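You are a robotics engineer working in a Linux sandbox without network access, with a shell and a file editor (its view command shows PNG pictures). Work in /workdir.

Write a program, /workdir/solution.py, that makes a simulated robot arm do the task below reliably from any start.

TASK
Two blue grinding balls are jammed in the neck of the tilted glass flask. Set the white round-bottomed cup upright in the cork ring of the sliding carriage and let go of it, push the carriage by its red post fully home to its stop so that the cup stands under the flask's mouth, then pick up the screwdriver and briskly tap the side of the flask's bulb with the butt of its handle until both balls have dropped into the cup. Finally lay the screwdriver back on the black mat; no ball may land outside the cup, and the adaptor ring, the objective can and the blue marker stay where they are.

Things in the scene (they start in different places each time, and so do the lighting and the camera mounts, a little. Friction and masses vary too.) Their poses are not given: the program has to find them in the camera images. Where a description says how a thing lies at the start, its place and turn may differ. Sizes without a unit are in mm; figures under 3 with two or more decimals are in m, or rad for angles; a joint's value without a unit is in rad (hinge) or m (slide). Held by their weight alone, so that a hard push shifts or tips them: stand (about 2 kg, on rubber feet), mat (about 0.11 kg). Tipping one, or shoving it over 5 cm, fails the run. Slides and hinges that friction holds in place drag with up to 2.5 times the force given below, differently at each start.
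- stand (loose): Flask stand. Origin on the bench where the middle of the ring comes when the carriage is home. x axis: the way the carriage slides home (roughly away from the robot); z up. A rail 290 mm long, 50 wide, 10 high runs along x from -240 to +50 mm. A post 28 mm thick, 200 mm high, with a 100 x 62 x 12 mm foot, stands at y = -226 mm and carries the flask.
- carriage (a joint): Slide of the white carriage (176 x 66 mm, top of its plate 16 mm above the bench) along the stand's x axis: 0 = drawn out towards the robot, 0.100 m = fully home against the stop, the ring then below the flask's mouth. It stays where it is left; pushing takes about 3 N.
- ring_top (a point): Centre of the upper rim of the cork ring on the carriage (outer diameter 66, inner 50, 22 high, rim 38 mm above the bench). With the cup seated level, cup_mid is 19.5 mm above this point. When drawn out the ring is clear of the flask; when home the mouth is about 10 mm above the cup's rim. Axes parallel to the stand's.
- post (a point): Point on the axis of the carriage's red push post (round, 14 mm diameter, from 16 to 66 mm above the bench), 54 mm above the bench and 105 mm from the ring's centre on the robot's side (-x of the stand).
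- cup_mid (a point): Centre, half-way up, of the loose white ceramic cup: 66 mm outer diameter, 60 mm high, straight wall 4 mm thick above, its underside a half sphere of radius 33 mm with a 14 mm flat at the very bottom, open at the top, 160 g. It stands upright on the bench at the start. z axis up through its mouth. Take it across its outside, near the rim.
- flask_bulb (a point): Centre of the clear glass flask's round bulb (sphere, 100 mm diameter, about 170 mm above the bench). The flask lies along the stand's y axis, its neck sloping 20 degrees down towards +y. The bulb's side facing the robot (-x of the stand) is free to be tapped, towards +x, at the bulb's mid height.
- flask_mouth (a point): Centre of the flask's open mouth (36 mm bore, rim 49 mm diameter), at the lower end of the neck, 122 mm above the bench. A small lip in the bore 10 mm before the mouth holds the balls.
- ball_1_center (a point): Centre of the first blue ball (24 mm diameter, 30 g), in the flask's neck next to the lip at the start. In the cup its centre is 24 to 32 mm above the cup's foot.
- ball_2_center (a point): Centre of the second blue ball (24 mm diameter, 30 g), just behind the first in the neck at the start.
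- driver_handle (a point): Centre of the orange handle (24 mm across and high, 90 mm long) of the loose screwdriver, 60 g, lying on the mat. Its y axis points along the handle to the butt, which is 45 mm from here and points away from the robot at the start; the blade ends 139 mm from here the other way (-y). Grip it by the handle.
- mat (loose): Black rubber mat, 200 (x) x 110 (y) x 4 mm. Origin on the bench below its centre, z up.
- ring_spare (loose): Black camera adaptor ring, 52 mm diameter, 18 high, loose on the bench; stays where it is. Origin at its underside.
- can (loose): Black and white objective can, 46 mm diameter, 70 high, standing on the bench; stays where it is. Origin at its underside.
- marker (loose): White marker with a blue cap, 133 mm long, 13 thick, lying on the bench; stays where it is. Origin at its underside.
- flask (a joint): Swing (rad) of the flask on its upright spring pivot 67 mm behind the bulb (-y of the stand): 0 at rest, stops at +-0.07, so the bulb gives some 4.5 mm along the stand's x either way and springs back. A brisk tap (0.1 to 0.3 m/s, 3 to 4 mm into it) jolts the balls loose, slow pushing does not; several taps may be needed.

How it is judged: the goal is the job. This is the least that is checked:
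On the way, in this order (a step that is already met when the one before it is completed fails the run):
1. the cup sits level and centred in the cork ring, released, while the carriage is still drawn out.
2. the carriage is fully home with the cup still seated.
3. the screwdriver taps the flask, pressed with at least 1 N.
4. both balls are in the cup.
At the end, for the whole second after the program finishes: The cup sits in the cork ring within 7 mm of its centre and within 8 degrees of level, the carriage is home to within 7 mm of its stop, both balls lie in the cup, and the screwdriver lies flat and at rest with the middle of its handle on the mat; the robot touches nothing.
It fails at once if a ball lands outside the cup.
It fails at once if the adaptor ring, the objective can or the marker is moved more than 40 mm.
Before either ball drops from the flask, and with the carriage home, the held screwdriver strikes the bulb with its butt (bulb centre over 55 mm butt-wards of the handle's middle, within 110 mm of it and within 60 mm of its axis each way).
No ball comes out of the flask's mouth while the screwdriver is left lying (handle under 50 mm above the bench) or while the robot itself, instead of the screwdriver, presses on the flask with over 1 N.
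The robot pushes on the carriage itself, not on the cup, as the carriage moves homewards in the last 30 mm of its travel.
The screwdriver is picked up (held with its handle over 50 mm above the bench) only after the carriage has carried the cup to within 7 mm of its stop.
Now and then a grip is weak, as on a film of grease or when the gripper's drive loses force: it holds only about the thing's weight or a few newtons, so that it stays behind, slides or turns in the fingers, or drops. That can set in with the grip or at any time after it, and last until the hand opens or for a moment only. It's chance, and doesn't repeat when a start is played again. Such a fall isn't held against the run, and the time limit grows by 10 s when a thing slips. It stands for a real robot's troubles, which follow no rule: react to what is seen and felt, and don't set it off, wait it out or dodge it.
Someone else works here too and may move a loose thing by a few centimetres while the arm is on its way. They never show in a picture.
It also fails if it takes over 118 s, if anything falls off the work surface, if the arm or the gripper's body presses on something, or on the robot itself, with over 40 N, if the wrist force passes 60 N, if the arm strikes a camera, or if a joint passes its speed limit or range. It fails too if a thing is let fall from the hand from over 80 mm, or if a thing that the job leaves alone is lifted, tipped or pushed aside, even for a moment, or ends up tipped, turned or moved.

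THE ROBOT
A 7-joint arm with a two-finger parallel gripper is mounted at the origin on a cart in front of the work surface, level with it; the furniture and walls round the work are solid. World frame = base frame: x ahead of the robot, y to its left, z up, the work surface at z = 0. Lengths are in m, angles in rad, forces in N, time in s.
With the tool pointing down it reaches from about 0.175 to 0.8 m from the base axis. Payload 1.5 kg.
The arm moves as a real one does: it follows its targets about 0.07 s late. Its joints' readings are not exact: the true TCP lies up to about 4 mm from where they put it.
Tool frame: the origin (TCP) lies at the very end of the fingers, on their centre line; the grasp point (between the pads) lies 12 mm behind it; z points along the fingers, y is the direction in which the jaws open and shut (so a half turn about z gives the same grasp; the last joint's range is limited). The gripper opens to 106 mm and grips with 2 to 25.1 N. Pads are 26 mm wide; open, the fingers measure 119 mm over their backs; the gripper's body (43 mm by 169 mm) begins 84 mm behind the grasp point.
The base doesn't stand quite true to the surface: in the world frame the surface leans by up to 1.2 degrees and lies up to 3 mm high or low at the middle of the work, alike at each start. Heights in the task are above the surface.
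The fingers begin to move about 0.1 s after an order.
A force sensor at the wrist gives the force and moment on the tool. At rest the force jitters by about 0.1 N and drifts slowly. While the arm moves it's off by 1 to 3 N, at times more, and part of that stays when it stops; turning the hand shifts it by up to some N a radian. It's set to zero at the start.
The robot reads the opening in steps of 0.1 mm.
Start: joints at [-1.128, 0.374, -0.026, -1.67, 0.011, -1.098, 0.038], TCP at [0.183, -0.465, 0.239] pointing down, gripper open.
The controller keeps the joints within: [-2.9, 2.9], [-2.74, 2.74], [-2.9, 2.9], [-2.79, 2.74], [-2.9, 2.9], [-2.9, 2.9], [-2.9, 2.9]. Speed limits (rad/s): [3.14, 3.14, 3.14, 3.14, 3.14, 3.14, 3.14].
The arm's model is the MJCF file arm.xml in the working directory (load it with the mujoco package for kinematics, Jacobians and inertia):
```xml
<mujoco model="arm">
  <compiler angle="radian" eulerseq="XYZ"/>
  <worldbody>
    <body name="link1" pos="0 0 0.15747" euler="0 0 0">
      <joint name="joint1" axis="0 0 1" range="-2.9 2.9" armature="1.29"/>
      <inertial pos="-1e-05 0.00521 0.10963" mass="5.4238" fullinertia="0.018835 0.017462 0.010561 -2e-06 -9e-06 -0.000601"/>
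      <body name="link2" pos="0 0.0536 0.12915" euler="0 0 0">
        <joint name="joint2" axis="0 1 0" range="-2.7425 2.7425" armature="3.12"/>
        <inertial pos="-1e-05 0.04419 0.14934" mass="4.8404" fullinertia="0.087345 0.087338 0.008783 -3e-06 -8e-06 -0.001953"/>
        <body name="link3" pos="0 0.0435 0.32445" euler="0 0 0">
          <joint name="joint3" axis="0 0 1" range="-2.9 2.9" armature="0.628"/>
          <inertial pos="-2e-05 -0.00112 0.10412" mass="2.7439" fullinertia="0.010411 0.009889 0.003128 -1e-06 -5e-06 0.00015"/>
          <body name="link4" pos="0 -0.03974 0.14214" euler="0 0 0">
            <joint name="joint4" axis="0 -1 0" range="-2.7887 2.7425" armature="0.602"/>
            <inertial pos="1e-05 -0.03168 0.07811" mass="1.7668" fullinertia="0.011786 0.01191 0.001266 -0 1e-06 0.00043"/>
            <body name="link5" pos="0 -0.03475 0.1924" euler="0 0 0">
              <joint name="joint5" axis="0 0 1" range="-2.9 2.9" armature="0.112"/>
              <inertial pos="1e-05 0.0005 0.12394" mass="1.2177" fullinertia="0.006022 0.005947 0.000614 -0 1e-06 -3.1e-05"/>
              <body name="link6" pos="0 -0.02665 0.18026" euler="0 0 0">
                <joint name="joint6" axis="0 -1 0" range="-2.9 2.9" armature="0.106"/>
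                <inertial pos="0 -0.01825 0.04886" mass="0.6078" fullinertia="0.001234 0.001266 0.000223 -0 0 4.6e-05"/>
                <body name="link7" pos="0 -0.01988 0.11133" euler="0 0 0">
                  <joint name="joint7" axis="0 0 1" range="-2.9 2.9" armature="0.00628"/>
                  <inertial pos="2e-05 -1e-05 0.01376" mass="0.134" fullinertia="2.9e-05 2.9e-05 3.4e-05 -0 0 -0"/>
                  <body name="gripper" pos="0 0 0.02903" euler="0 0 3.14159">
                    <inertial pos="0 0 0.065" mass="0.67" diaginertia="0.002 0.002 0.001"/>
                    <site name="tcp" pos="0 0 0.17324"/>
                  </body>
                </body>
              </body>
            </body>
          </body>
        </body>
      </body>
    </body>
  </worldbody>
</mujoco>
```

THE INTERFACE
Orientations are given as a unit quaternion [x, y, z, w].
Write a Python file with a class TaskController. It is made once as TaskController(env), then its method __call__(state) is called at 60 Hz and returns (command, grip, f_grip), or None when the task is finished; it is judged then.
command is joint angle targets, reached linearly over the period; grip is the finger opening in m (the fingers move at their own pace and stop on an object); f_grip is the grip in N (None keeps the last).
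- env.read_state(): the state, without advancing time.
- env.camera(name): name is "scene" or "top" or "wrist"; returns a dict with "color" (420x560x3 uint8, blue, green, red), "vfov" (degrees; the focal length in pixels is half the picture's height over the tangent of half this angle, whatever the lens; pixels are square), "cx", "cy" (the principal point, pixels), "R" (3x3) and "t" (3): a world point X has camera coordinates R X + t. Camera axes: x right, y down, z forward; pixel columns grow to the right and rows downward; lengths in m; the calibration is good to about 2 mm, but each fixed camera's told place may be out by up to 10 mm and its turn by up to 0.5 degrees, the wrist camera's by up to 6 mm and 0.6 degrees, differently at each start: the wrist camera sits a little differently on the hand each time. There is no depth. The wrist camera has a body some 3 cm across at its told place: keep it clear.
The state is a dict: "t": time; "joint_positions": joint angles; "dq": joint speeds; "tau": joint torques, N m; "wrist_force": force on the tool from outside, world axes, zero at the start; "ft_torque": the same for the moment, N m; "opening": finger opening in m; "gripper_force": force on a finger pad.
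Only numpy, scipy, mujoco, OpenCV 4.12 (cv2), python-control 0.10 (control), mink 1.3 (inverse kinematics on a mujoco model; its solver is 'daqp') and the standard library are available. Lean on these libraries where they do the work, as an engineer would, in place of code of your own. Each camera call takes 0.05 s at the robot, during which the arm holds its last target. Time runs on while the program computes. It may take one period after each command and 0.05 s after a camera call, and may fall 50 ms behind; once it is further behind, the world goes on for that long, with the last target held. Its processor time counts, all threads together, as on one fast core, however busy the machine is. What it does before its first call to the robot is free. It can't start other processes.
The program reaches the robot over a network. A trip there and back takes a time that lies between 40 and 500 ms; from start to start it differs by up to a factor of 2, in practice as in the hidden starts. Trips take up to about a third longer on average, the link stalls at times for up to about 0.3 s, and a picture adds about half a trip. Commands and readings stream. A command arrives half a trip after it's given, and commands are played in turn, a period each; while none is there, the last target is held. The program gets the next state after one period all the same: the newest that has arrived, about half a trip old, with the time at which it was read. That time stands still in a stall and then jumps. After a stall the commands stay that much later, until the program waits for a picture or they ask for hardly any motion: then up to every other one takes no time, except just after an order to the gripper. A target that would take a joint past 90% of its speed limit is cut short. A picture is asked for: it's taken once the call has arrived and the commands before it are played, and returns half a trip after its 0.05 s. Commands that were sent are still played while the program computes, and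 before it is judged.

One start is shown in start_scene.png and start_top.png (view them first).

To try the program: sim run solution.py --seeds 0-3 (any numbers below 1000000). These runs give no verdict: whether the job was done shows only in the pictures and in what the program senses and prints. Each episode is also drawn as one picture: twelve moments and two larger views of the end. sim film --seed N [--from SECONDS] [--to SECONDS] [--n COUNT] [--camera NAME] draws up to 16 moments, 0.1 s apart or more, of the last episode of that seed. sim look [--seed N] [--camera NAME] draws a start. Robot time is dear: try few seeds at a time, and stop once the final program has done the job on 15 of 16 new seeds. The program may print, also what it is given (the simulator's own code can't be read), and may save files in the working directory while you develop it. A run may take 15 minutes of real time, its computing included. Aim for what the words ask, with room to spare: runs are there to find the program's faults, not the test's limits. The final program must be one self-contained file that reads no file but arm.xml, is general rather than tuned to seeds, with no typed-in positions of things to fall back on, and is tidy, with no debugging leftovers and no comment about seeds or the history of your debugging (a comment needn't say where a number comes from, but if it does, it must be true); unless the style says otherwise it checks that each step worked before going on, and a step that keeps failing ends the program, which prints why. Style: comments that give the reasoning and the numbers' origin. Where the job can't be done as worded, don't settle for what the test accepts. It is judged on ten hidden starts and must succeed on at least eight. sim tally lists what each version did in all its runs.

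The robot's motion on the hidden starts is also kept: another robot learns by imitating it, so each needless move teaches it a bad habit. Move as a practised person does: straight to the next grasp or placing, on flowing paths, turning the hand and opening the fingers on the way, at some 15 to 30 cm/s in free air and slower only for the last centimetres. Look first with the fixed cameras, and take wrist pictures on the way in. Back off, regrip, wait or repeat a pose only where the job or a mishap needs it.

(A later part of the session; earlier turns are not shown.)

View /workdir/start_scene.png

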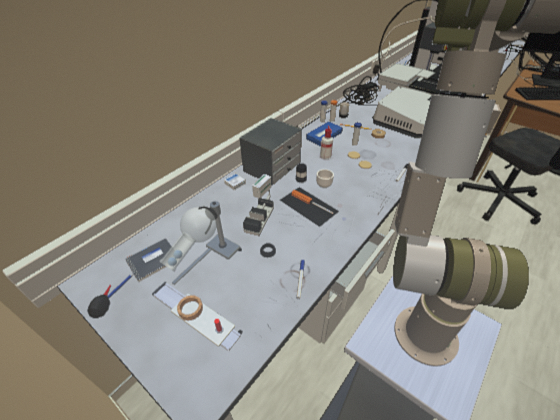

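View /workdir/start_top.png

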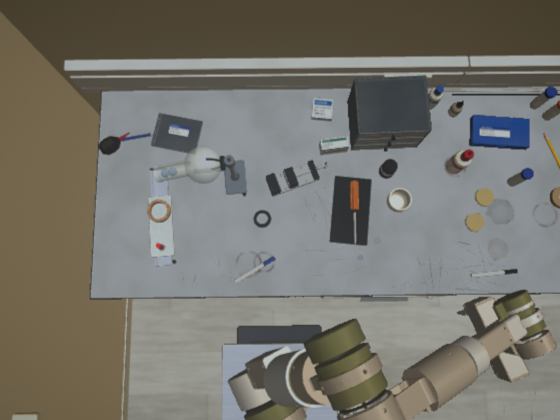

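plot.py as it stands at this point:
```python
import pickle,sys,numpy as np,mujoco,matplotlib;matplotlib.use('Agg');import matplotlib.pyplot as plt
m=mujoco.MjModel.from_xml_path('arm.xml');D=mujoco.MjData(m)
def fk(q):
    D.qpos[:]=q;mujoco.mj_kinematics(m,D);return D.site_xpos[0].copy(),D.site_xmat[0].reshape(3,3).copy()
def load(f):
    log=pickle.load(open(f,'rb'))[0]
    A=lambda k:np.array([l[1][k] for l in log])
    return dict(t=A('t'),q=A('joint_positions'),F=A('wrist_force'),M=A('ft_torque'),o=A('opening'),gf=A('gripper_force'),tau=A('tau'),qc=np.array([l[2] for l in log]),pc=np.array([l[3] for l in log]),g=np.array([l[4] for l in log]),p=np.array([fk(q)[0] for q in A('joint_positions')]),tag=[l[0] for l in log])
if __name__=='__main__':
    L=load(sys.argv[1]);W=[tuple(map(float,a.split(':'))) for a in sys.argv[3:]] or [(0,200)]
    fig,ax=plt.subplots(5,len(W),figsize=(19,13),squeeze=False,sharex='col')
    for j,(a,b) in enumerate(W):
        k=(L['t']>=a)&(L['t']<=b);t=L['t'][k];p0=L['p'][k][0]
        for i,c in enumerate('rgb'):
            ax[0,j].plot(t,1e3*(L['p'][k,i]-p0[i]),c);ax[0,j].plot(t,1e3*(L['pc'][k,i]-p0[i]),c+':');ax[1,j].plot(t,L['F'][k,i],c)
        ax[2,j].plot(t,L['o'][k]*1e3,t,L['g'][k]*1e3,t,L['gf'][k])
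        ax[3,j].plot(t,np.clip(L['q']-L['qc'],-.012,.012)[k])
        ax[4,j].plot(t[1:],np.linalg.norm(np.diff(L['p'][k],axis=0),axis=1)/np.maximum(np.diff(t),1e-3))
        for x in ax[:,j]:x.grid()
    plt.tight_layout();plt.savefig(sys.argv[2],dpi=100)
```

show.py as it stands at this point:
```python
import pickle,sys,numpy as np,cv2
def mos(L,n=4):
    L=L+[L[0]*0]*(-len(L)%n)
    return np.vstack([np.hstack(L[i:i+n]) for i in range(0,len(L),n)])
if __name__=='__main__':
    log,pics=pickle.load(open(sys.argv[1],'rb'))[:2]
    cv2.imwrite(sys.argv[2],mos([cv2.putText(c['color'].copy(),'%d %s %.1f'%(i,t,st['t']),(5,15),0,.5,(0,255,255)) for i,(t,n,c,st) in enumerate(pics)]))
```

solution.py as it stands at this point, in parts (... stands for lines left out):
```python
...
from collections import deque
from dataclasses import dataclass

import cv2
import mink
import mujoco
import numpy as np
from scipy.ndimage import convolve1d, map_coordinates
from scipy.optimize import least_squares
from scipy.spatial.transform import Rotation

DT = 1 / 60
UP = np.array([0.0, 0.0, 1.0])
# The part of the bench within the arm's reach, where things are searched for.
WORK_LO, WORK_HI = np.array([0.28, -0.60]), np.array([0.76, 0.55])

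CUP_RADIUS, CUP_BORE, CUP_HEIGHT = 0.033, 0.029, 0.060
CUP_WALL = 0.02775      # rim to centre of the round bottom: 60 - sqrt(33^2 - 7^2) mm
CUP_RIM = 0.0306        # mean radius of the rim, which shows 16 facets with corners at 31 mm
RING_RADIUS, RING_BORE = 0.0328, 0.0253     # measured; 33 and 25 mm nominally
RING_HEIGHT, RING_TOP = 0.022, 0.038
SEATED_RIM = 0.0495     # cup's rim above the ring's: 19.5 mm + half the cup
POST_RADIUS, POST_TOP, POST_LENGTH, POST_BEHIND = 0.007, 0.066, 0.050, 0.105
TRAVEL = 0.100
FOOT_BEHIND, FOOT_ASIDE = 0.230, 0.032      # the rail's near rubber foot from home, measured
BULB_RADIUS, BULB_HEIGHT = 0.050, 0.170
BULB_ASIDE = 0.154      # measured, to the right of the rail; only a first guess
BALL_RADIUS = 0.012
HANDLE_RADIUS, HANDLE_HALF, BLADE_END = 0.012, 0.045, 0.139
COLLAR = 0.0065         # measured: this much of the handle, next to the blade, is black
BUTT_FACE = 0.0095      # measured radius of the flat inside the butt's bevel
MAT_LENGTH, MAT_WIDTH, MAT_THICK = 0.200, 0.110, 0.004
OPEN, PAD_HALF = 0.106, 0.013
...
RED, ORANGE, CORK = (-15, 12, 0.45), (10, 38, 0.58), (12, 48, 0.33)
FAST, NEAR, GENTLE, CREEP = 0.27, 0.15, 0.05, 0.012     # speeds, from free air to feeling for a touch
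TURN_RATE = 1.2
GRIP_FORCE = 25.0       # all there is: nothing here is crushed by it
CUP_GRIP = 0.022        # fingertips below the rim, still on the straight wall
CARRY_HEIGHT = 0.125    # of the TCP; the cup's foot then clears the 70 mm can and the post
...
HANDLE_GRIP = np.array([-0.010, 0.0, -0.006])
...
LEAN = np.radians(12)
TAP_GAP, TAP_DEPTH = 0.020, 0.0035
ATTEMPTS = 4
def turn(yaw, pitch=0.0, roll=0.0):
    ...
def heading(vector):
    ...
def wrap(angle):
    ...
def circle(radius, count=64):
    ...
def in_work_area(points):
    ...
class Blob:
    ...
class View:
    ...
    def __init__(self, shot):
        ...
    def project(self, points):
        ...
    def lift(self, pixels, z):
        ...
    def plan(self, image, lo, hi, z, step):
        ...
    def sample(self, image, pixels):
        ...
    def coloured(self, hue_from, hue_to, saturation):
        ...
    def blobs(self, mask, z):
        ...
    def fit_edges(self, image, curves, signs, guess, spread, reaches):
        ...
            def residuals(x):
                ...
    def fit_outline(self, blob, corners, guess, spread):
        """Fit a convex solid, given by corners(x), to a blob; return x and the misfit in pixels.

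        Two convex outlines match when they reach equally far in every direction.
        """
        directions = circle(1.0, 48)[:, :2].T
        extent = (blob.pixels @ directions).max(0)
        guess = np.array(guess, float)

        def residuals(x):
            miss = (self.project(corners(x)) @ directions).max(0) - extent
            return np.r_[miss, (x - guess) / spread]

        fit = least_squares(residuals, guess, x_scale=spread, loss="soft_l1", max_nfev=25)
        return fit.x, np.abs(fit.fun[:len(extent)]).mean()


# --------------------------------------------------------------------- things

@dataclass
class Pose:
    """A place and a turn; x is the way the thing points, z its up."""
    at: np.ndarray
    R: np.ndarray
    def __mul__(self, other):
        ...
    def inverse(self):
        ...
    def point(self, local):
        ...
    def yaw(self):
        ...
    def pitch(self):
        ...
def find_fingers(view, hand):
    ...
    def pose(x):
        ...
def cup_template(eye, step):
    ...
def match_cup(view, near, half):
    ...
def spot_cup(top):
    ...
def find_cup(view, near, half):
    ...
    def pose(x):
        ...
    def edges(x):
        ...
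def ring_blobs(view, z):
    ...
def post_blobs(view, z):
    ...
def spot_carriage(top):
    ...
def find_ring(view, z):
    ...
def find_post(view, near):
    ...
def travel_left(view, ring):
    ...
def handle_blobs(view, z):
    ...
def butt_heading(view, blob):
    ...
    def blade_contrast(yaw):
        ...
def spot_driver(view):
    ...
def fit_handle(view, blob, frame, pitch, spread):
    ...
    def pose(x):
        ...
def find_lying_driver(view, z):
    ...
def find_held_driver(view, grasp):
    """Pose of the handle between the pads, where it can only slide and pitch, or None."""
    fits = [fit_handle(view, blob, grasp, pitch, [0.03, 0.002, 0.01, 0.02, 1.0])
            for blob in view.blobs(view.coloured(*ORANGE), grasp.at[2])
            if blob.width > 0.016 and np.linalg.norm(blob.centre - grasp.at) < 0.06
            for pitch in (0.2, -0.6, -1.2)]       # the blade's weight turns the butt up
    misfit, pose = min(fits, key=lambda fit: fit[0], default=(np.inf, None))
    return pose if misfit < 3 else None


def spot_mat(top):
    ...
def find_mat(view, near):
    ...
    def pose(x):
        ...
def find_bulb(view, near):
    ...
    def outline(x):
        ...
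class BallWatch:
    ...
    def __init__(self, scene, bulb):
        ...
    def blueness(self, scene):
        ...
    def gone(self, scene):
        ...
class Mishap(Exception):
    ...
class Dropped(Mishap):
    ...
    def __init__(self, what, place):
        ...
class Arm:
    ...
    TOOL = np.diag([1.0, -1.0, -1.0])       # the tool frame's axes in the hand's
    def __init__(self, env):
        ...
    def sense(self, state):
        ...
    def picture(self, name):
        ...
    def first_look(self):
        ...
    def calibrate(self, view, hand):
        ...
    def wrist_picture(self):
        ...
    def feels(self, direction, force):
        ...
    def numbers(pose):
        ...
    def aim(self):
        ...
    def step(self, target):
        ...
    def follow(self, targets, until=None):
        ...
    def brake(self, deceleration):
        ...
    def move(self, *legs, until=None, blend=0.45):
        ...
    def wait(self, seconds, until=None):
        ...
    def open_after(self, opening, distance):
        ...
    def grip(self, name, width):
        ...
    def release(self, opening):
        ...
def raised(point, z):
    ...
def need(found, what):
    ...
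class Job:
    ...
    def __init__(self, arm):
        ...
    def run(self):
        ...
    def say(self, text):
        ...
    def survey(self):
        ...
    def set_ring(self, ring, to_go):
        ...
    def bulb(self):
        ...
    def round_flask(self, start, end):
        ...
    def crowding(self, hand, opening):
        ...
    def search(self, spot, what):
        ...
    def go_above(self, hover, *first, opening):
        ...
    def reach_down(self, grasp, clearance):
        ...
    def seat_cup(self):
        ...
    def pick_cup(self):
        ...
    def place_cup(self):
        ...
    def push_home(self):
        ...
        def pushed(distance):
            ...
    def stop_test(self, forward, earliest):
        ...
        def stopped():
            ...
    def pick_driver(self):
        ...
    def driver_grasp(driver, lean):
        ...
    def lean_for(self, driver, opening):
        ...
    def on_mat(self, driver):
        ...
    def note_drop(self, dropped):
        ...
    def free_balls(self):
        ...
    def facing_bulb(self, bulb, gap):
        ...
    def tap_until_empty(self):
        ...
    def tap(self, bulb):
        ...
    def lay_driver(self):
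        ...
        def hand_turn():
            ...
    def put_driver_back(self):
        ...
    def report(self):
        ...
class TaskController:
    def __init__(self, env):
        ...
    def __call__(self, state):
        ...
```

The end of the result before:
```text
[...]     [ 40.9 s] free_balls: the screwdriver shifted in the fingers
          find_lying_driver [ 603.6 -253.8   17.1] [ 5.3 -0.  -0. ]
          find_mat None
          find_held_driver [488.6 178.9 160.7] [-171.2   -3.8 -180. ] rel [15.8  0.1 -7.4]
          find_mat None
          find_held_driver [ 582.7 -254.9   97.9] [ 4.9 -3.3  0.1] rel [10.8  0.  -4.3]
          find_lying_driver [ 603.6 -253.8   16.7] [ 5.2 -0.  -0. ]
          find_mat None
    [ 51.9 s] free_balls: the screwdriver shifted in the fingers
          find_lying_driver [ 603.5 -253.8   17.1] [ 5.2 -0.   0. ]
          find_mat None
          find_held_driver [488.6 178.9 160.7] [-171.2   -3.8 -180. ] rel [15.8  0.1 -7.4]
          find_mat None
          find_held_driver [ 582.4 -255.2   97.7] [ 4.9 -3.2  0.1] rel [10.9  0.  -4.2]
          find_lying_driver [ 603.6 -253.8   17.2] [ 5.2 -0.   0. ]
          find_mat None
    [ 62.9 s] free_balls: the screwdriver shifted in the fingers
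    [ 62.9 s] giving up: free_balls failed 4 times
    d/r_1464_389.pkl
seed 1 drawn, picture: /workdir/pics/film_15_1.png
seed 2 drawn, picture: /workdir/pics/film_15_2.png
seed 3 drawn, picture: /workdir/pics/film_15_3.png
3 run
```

```bash
cd /workdir; cat > show.py <<'E'
import pickle,sys,numpy as np,cv2
def mos(L,n=4):
    L=L+[L[0]*0]*(-len(L)%n)
    return np.vstack([np.hstack(L[i:i+n]) for i in range(0,len(L),n)])
if __name__=='__main__':
    log,pics=pickle.load(open(sys.argv[1],'rb'))[:2]
    I=[int(a) for a in sys.argv[3:]] or range(len(pics));L=[]
    for i in I:
        t,n,c,st=pics[i];im=c['color'].copy()
        if n=='scene' and i!=1: im=cv2.resize(im[190:325,100:280],(560,420),interpolation=cv2.INTER_CUBIC)
        if n=='top' and i==-1: im=cv2.resize(im[120:225,100:240],(560,420),interpolation=cv2.INTER_CUBIC)
        L.append(cv2.putText(im,'%d %s %.1f'%(i,t,st['t']),(5,15),0,.5,(0,255,255)))
    cv2.imwrite(sys.argv[2],mos(L,3 if len(L)<=12 else 4))
E
python show.py d/r_1462_481.pkl z.png 7 8 9 10 11 12 13 20 21 22 23 -1; python plot.py d/r_1462_481.pkl z2.png 9:11.5 12.5:16.5 23.5:28.5 33.5:37.5
```

View /workdir/z.png

View /workdir/z2.png

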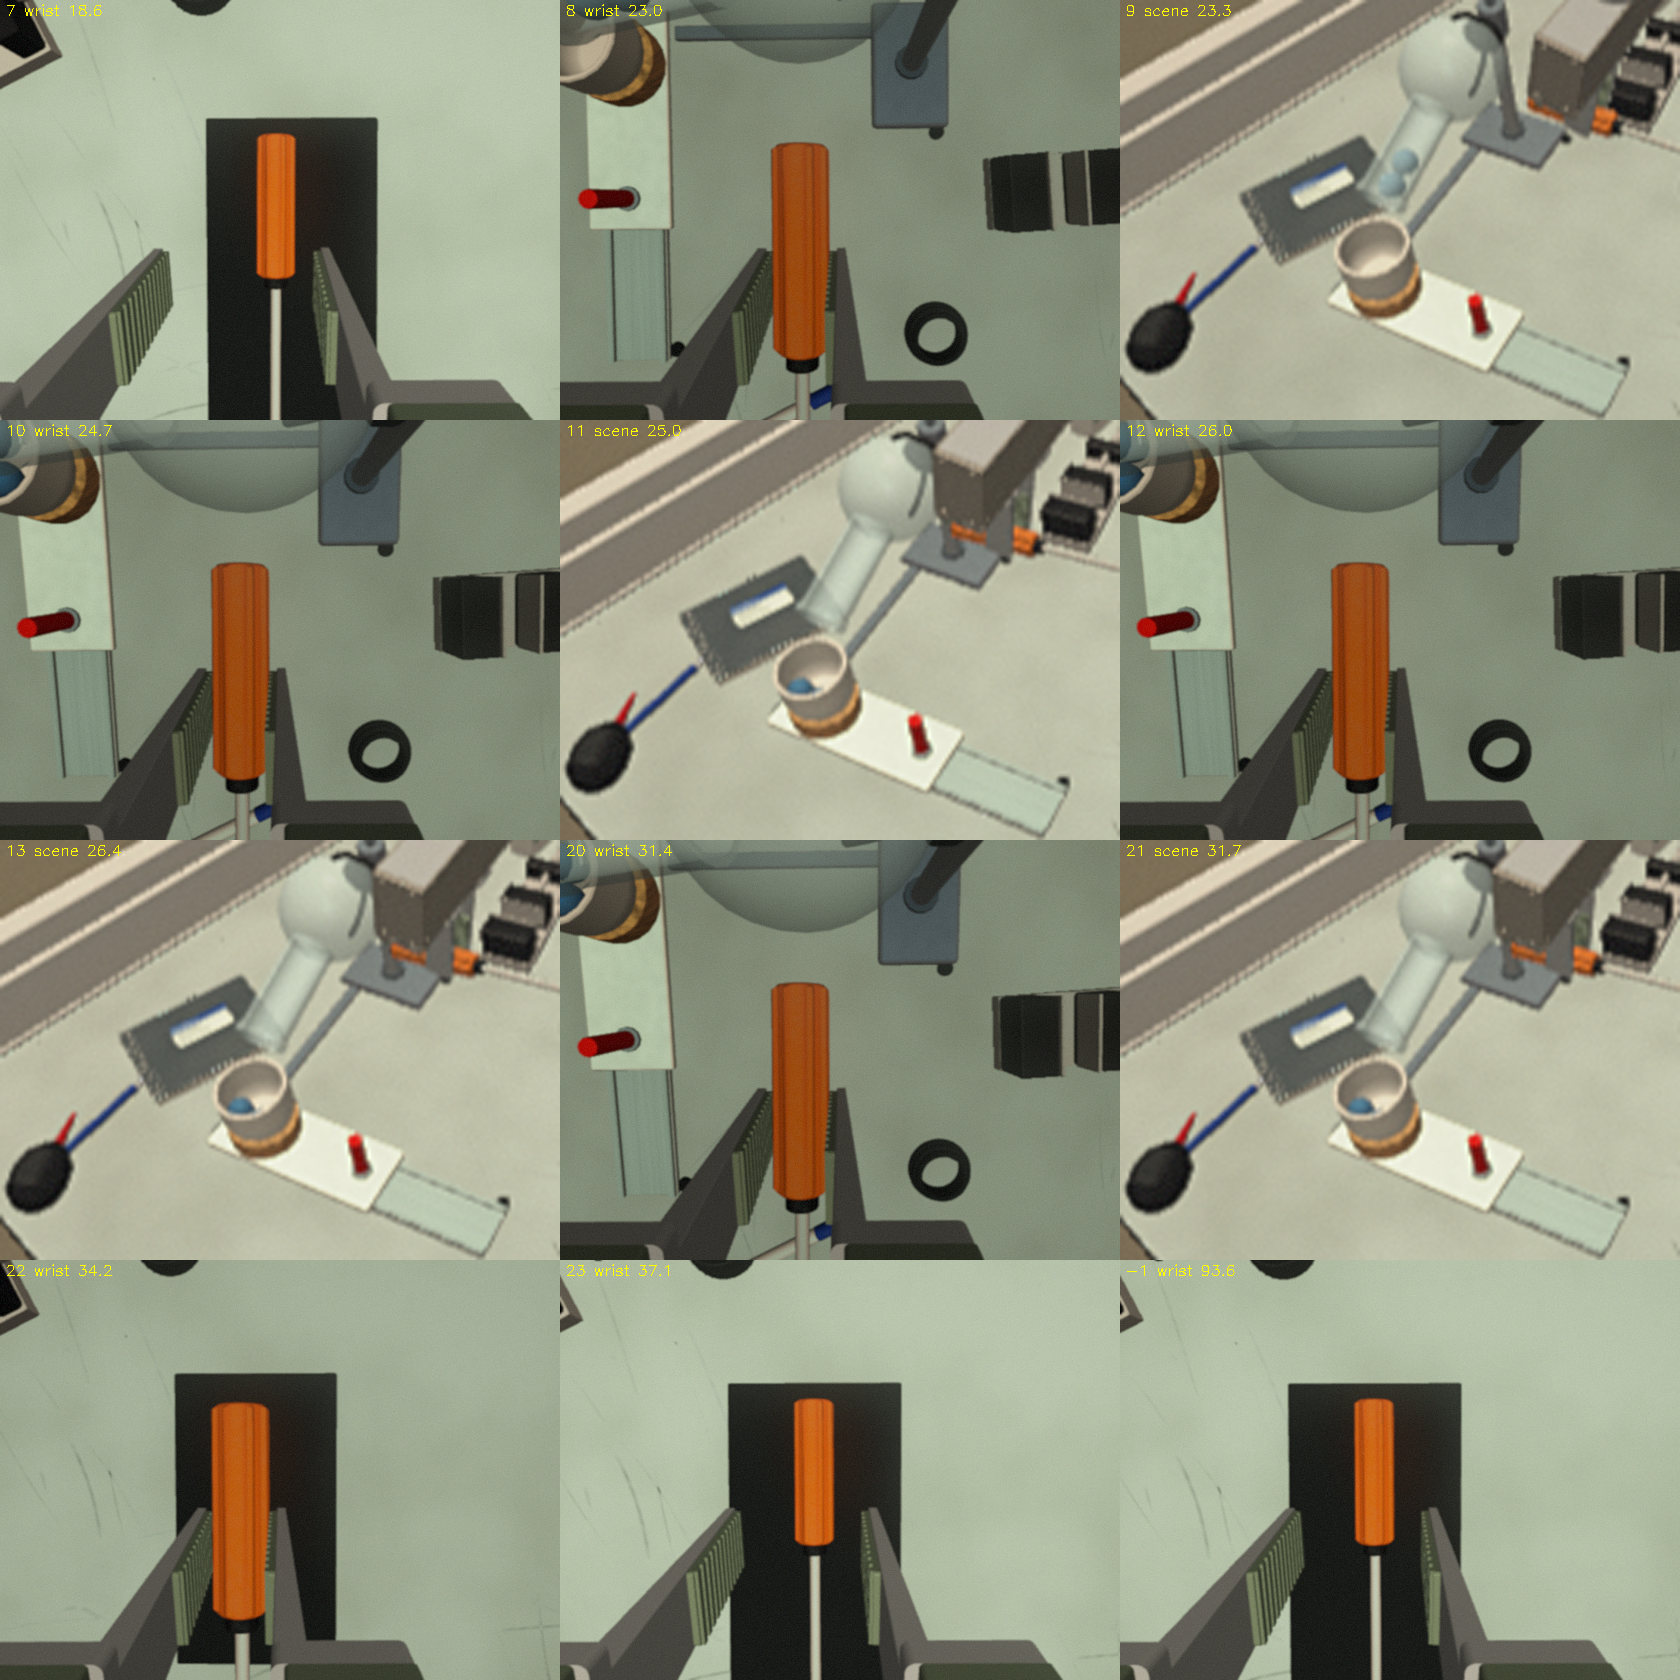

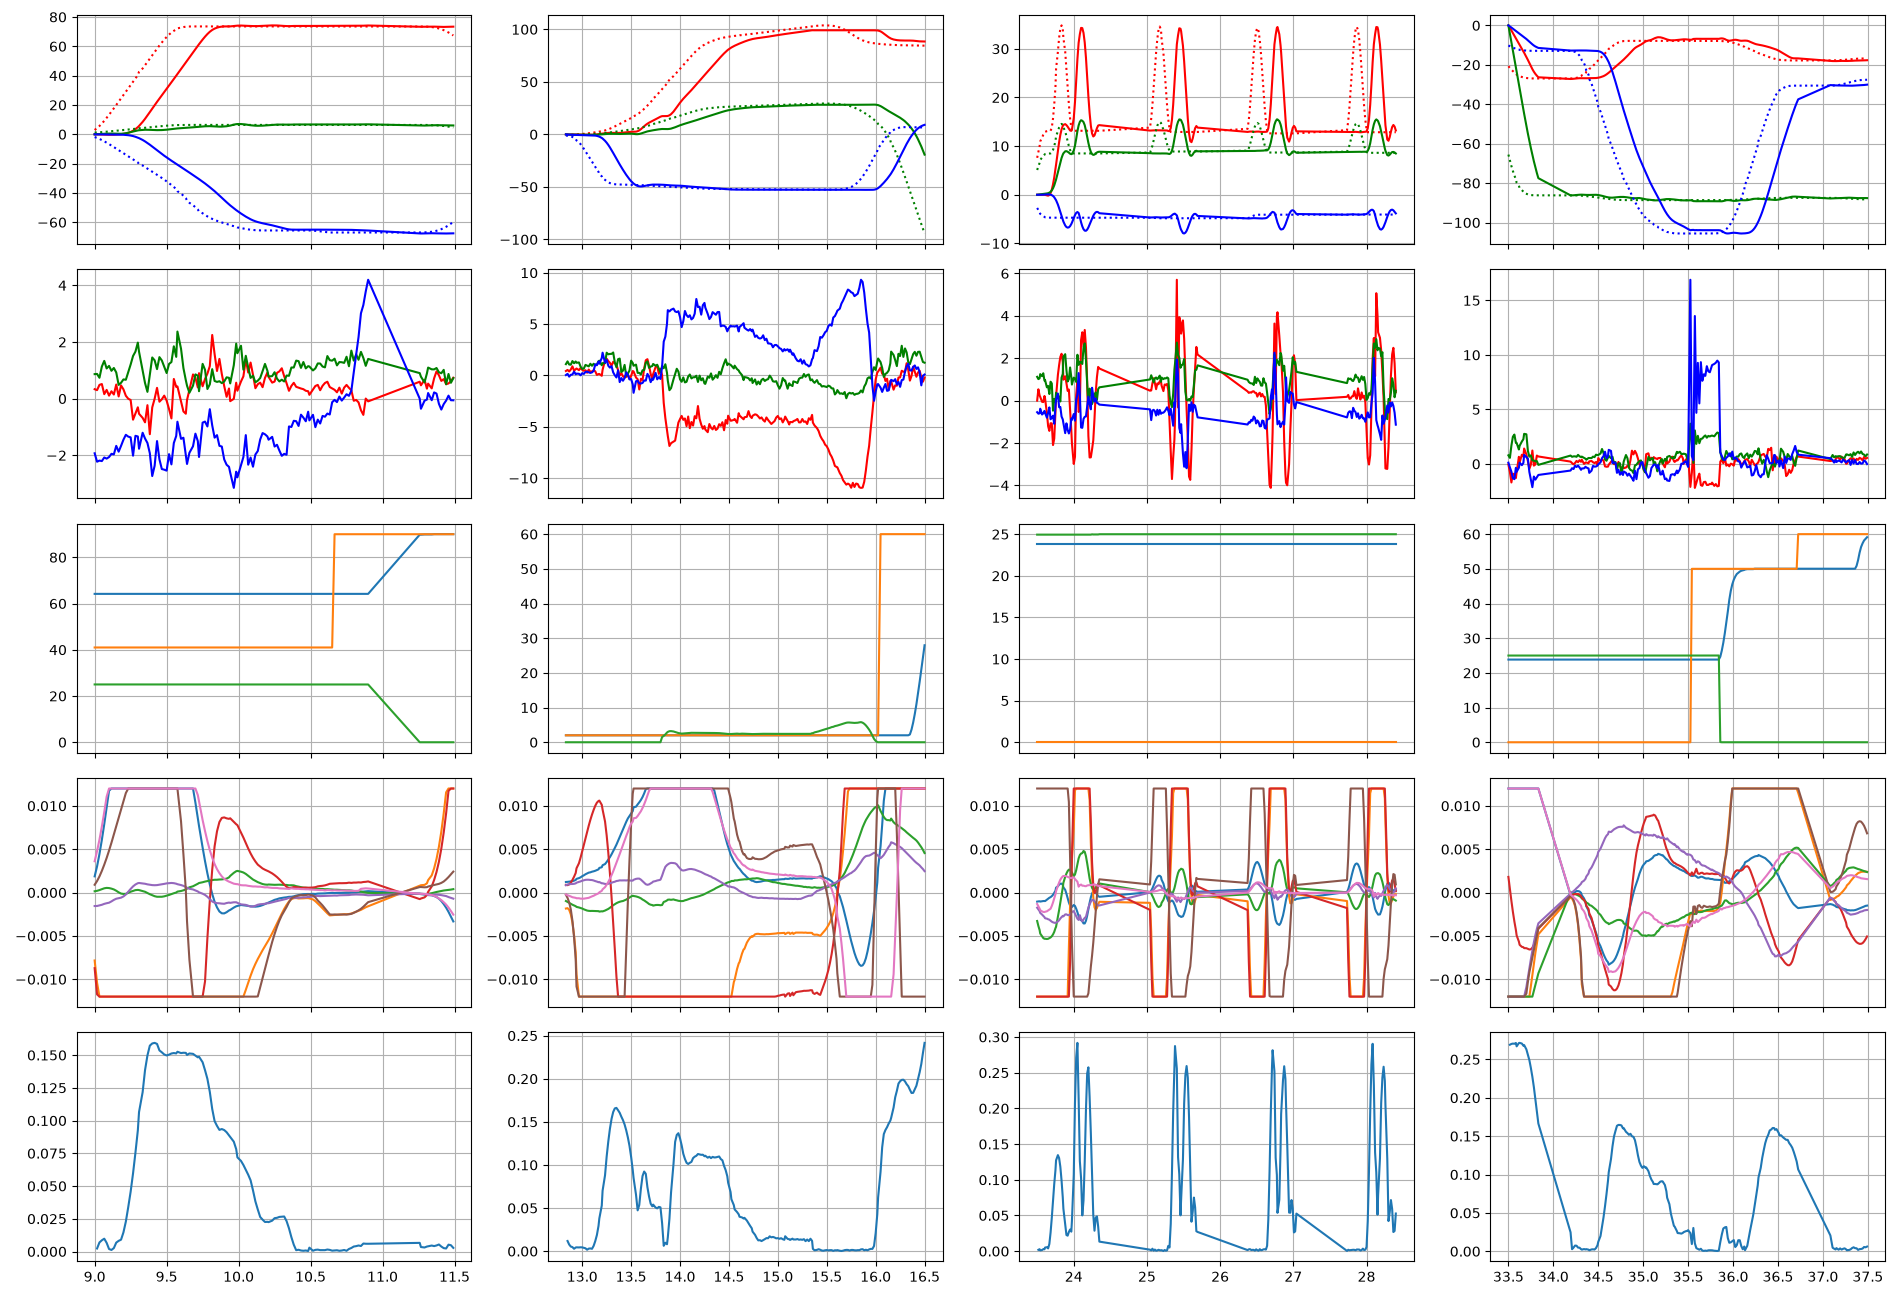

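```bash
cd /workdir; cat > ed.py <<'E'
class Ed:
    def __enter__(s): s.s=open('/workdir/solution.py').read();return s
    def __exit__(s,t,*a):
        if t is None: open('/workdir/solution.py','w').write(s.s)
    def between(s,a,b,new):
        i=s.s.index(a);j=s.s.index(b,i);s.s=s.s[:i]+new+s.s[j:]
    def rep(s,a,b):
        assert a in s.s,a
        s.s=s.s.replace(a,b)
E
python - <<'E'
from ed import Ed
with Ed() as e:
    e.between('''        """Fit a convex solid''','# --------------------------------------------------------------------- things','''        """Fit a convex solid, given by corners(x), to a blob; return x and the misfit in pixels."""
        # The blob's hull bridges the notches that dark shading leaves in it.
        hull = cv2.convexHull(blob.pixels.astype(np.float32))[:, 0]
        hull = np.vstack([hull, hull[:1]])
        run = np.r_[0, np.cumsum(np.linalg.norm(np.diff(hull, axis=0), axis=1))]
        outline = np.column_stack([np.interp(np.linspace(0, run[-1], 120), run, column) for column in hull.T])
        guess = np.array(guess, float)

        def residuals(x):
            pixels = self.project(corners(x))
            sides = ConvexHull(pixels).equations
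            outside = (outline @ sides[:, :2].T + sides[:, 2]).max(1)
            return np.r_[outside, (x - guess) / spread]

        fit = least_squares(residuals, guess, x_scale=spread, max_nfev=20, ftol=1e-3)
        return fit.x, np.abs(fit.fun[:len(outline)]).mean()


''')
    e.rep("from scipy.spatial.transform","from scipy.spatial import ConvexHull\nfrom scipy.spatial.transform")
    e.rep("    misfit, pose = min(fits,","    fits = [fit for fit in fits if (grasp.R[:, 0] + UP) @ fit[1].R[:, 0] > 0]       # not end for end\n    misfit, pose = min(fits,")
E
cat > t.py <<'E'
import pickle,glob,time,sys
from solution import *
import solution
from plot import fk
from show import mos
np.set_printoptions(precision=1,suppress=True,linewidth=170)
def hand(st): p,R=fk(st['joint_positions']);return Pose(p,R@Arm.TOOL)
def verbose():
    fe,fo=View.fit_edges,View.fit_outline
    def a(s,*k):
        t=time.time();r=fe(s,*k);print('      e',r[0]*1e3,round(r[1],2),round(time.time()-t,3));return r
    def b(s,*k):
        t=time.time();r=fo(s,*k);print('      o',r[0]*1e3,round(r[1],2),round(time.time()-t,3));return r
    View.fit_edges=a;View.fit_outline=b
def opened(f):
    P=pickle.load(open(f,'rb'))[1]
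    v=View(P[2][2]);cam=Pose(v.eye,v.R.T);mount=hand(P[2][3]).inverse()*cam
    true=find_fingers(v,hand(P[2][3])).inverse()*cam
    def W(i):
        v=View(P[i][2]);h=Pose(v.eye,v.R.T)*mount.inverse();c=h*true;v.eye=c.at;v.R=c.R.T;return v,h
    return P,W
E
cat > a.py <<'E'
from t import *
verbose();I=[]
for f in sorted(glob.glob('d/r_*')):
    P,W=opened(f);print(f)
    v,h=W(7);find_lying_driver(v,.016);find_mat(v,spot_mat(View(P[0][2])))
    for i in (8,10):
        v,h=W(i);print(i,h.pitch);find_held_driver(v,Pose(h.point([0,0,.008]),h.R))
        im=P[i][2]['color'].copy();im[v.coloured(*ORANGE),0]=255;I.append(cv2.resize(im[120:400,170:330],None,fx=2,fy=2))
cv2.imwrite('z.png',mos(I,6))
I=[]
for f in sorted(glob.glob('d/g_*.pkl')):
    d=pickle.load(open(f,'rb'));c=spot_carriage(View(d['top']));s=View(d['scene'])
    x,y=s.project(c.point([.085,-.044,.085])).astype(int);w=s.bgr[y-25:y+25,x-25:x+25];b,g,r=cv2.split(cv2.GaussianBlur(w,(0,0),1))
    I.append(cv2.resize(np.clip(np.hstack([w*170,np.dstack([100+(b-r)*400]*3)]),0,255).astype(np.uint8),None,fx=5,fy=5))
cv2.imwrite('z2.png',mos(I,3))
E
python a.py
```

View /workdir/z.png

View /workdir/z2.png

```text
      e [-2.9  3.1 -0.5  3.1  0.8  3.8] 0.94 0.021
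d/r_1462_481.pkl
      o [  -2.4   -0.1    2.8   -0.8   -0.2 1002.5] 0.27 0.007
      e [ 11.7 -13.4  -5.4] 0.92 0.016
8 -0.20970857168826254
      o [ 11.   -0.1  -2.7 -25.9  71.9 928.9] 0.63 0.008
      o [ 11.   -0.1  -2.7 -25.9  72.1 928.9] 0.63 0.009
      o [   16.7    -0.     -4.9   -13.7 -2953.1   938. ] 0.63 0.017
10 -0.10507877232098485
      o [ 11.   -0.1  -2.7 -26.7  71.9 930.1] 0.64 0.01
      o [ 11.   -0.1  -2.7 -26.7  71.6 930. ] 0.64 0.011
      o [   16.6    -0.     -5.    -14.5 -2951.4   939.1] 0.62 0.014
      e [-4.9 -1.9 -2.5 -3.6  0.1 -4.3] 0.9 0.017
d/r_1463_396.pkl
      o [  -1.5   -0.1    2.1    1.4   -0.1 1000.7] 0.17 0.006
      e [-6.3 -3.8 11.6] 0.67 0.016
8 -0.2098824967743072
      o [  9.9   0.2  -6.4   0.8 211.4 966.1] 0.47 0.007
      o [  9.9   0.2  -6.4   0.8 211.1 966.1] 0.47 0.008
      o [   15.5     0.3    -7.9     6.5 -2859.9   966.4] 0.37 0.012
10 -0.20898349139293496
      o [ 10.9   0.2  -4.4  -7.9 173.1 987.4] 0.26 0.008
      o [ 10.9   0.2  -4.4  -7.9 172.9 987.3] 0.26 0.009
      o [   16.6     0.1    -5.4    -2.9 -2905.5   986.6] 0.35 0.012
      e [-0.3 -1.1  1.1  0.8  1.4  5.9] 0.98 0.018
d/r_1464_389.pkl
      o [  -2.1   -0.3    2.3    0.3   -0.2 1002.1] 0.21 0.005
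      e [  3.    7.  -12.8] 0.67 0.015
8 -0.2120697814523169
      o [ 10.2   0.1  -5.9  -2.6 199.1 965.2] 0.45 0.006
      o [ 10.2   0.1  -5.9  -2.6 199.2 965.2] 0.45 0.007
      o [ 10.2   0.1  -5.9  -2.6 199.1 965.2] 0.45 0.012
10 -0.20793031968014977
      o [ 10.9   0.2  -4.5  -5.  183.9 980.7] 0.23 0.007
      o [ 10.9   0.2  -4.5  -5.1 183.8 980.7] 0.23 0.009
      o [   16.5     0.2    -5.8     1.3 -2888.4   981. ] 0.32 0.012
```

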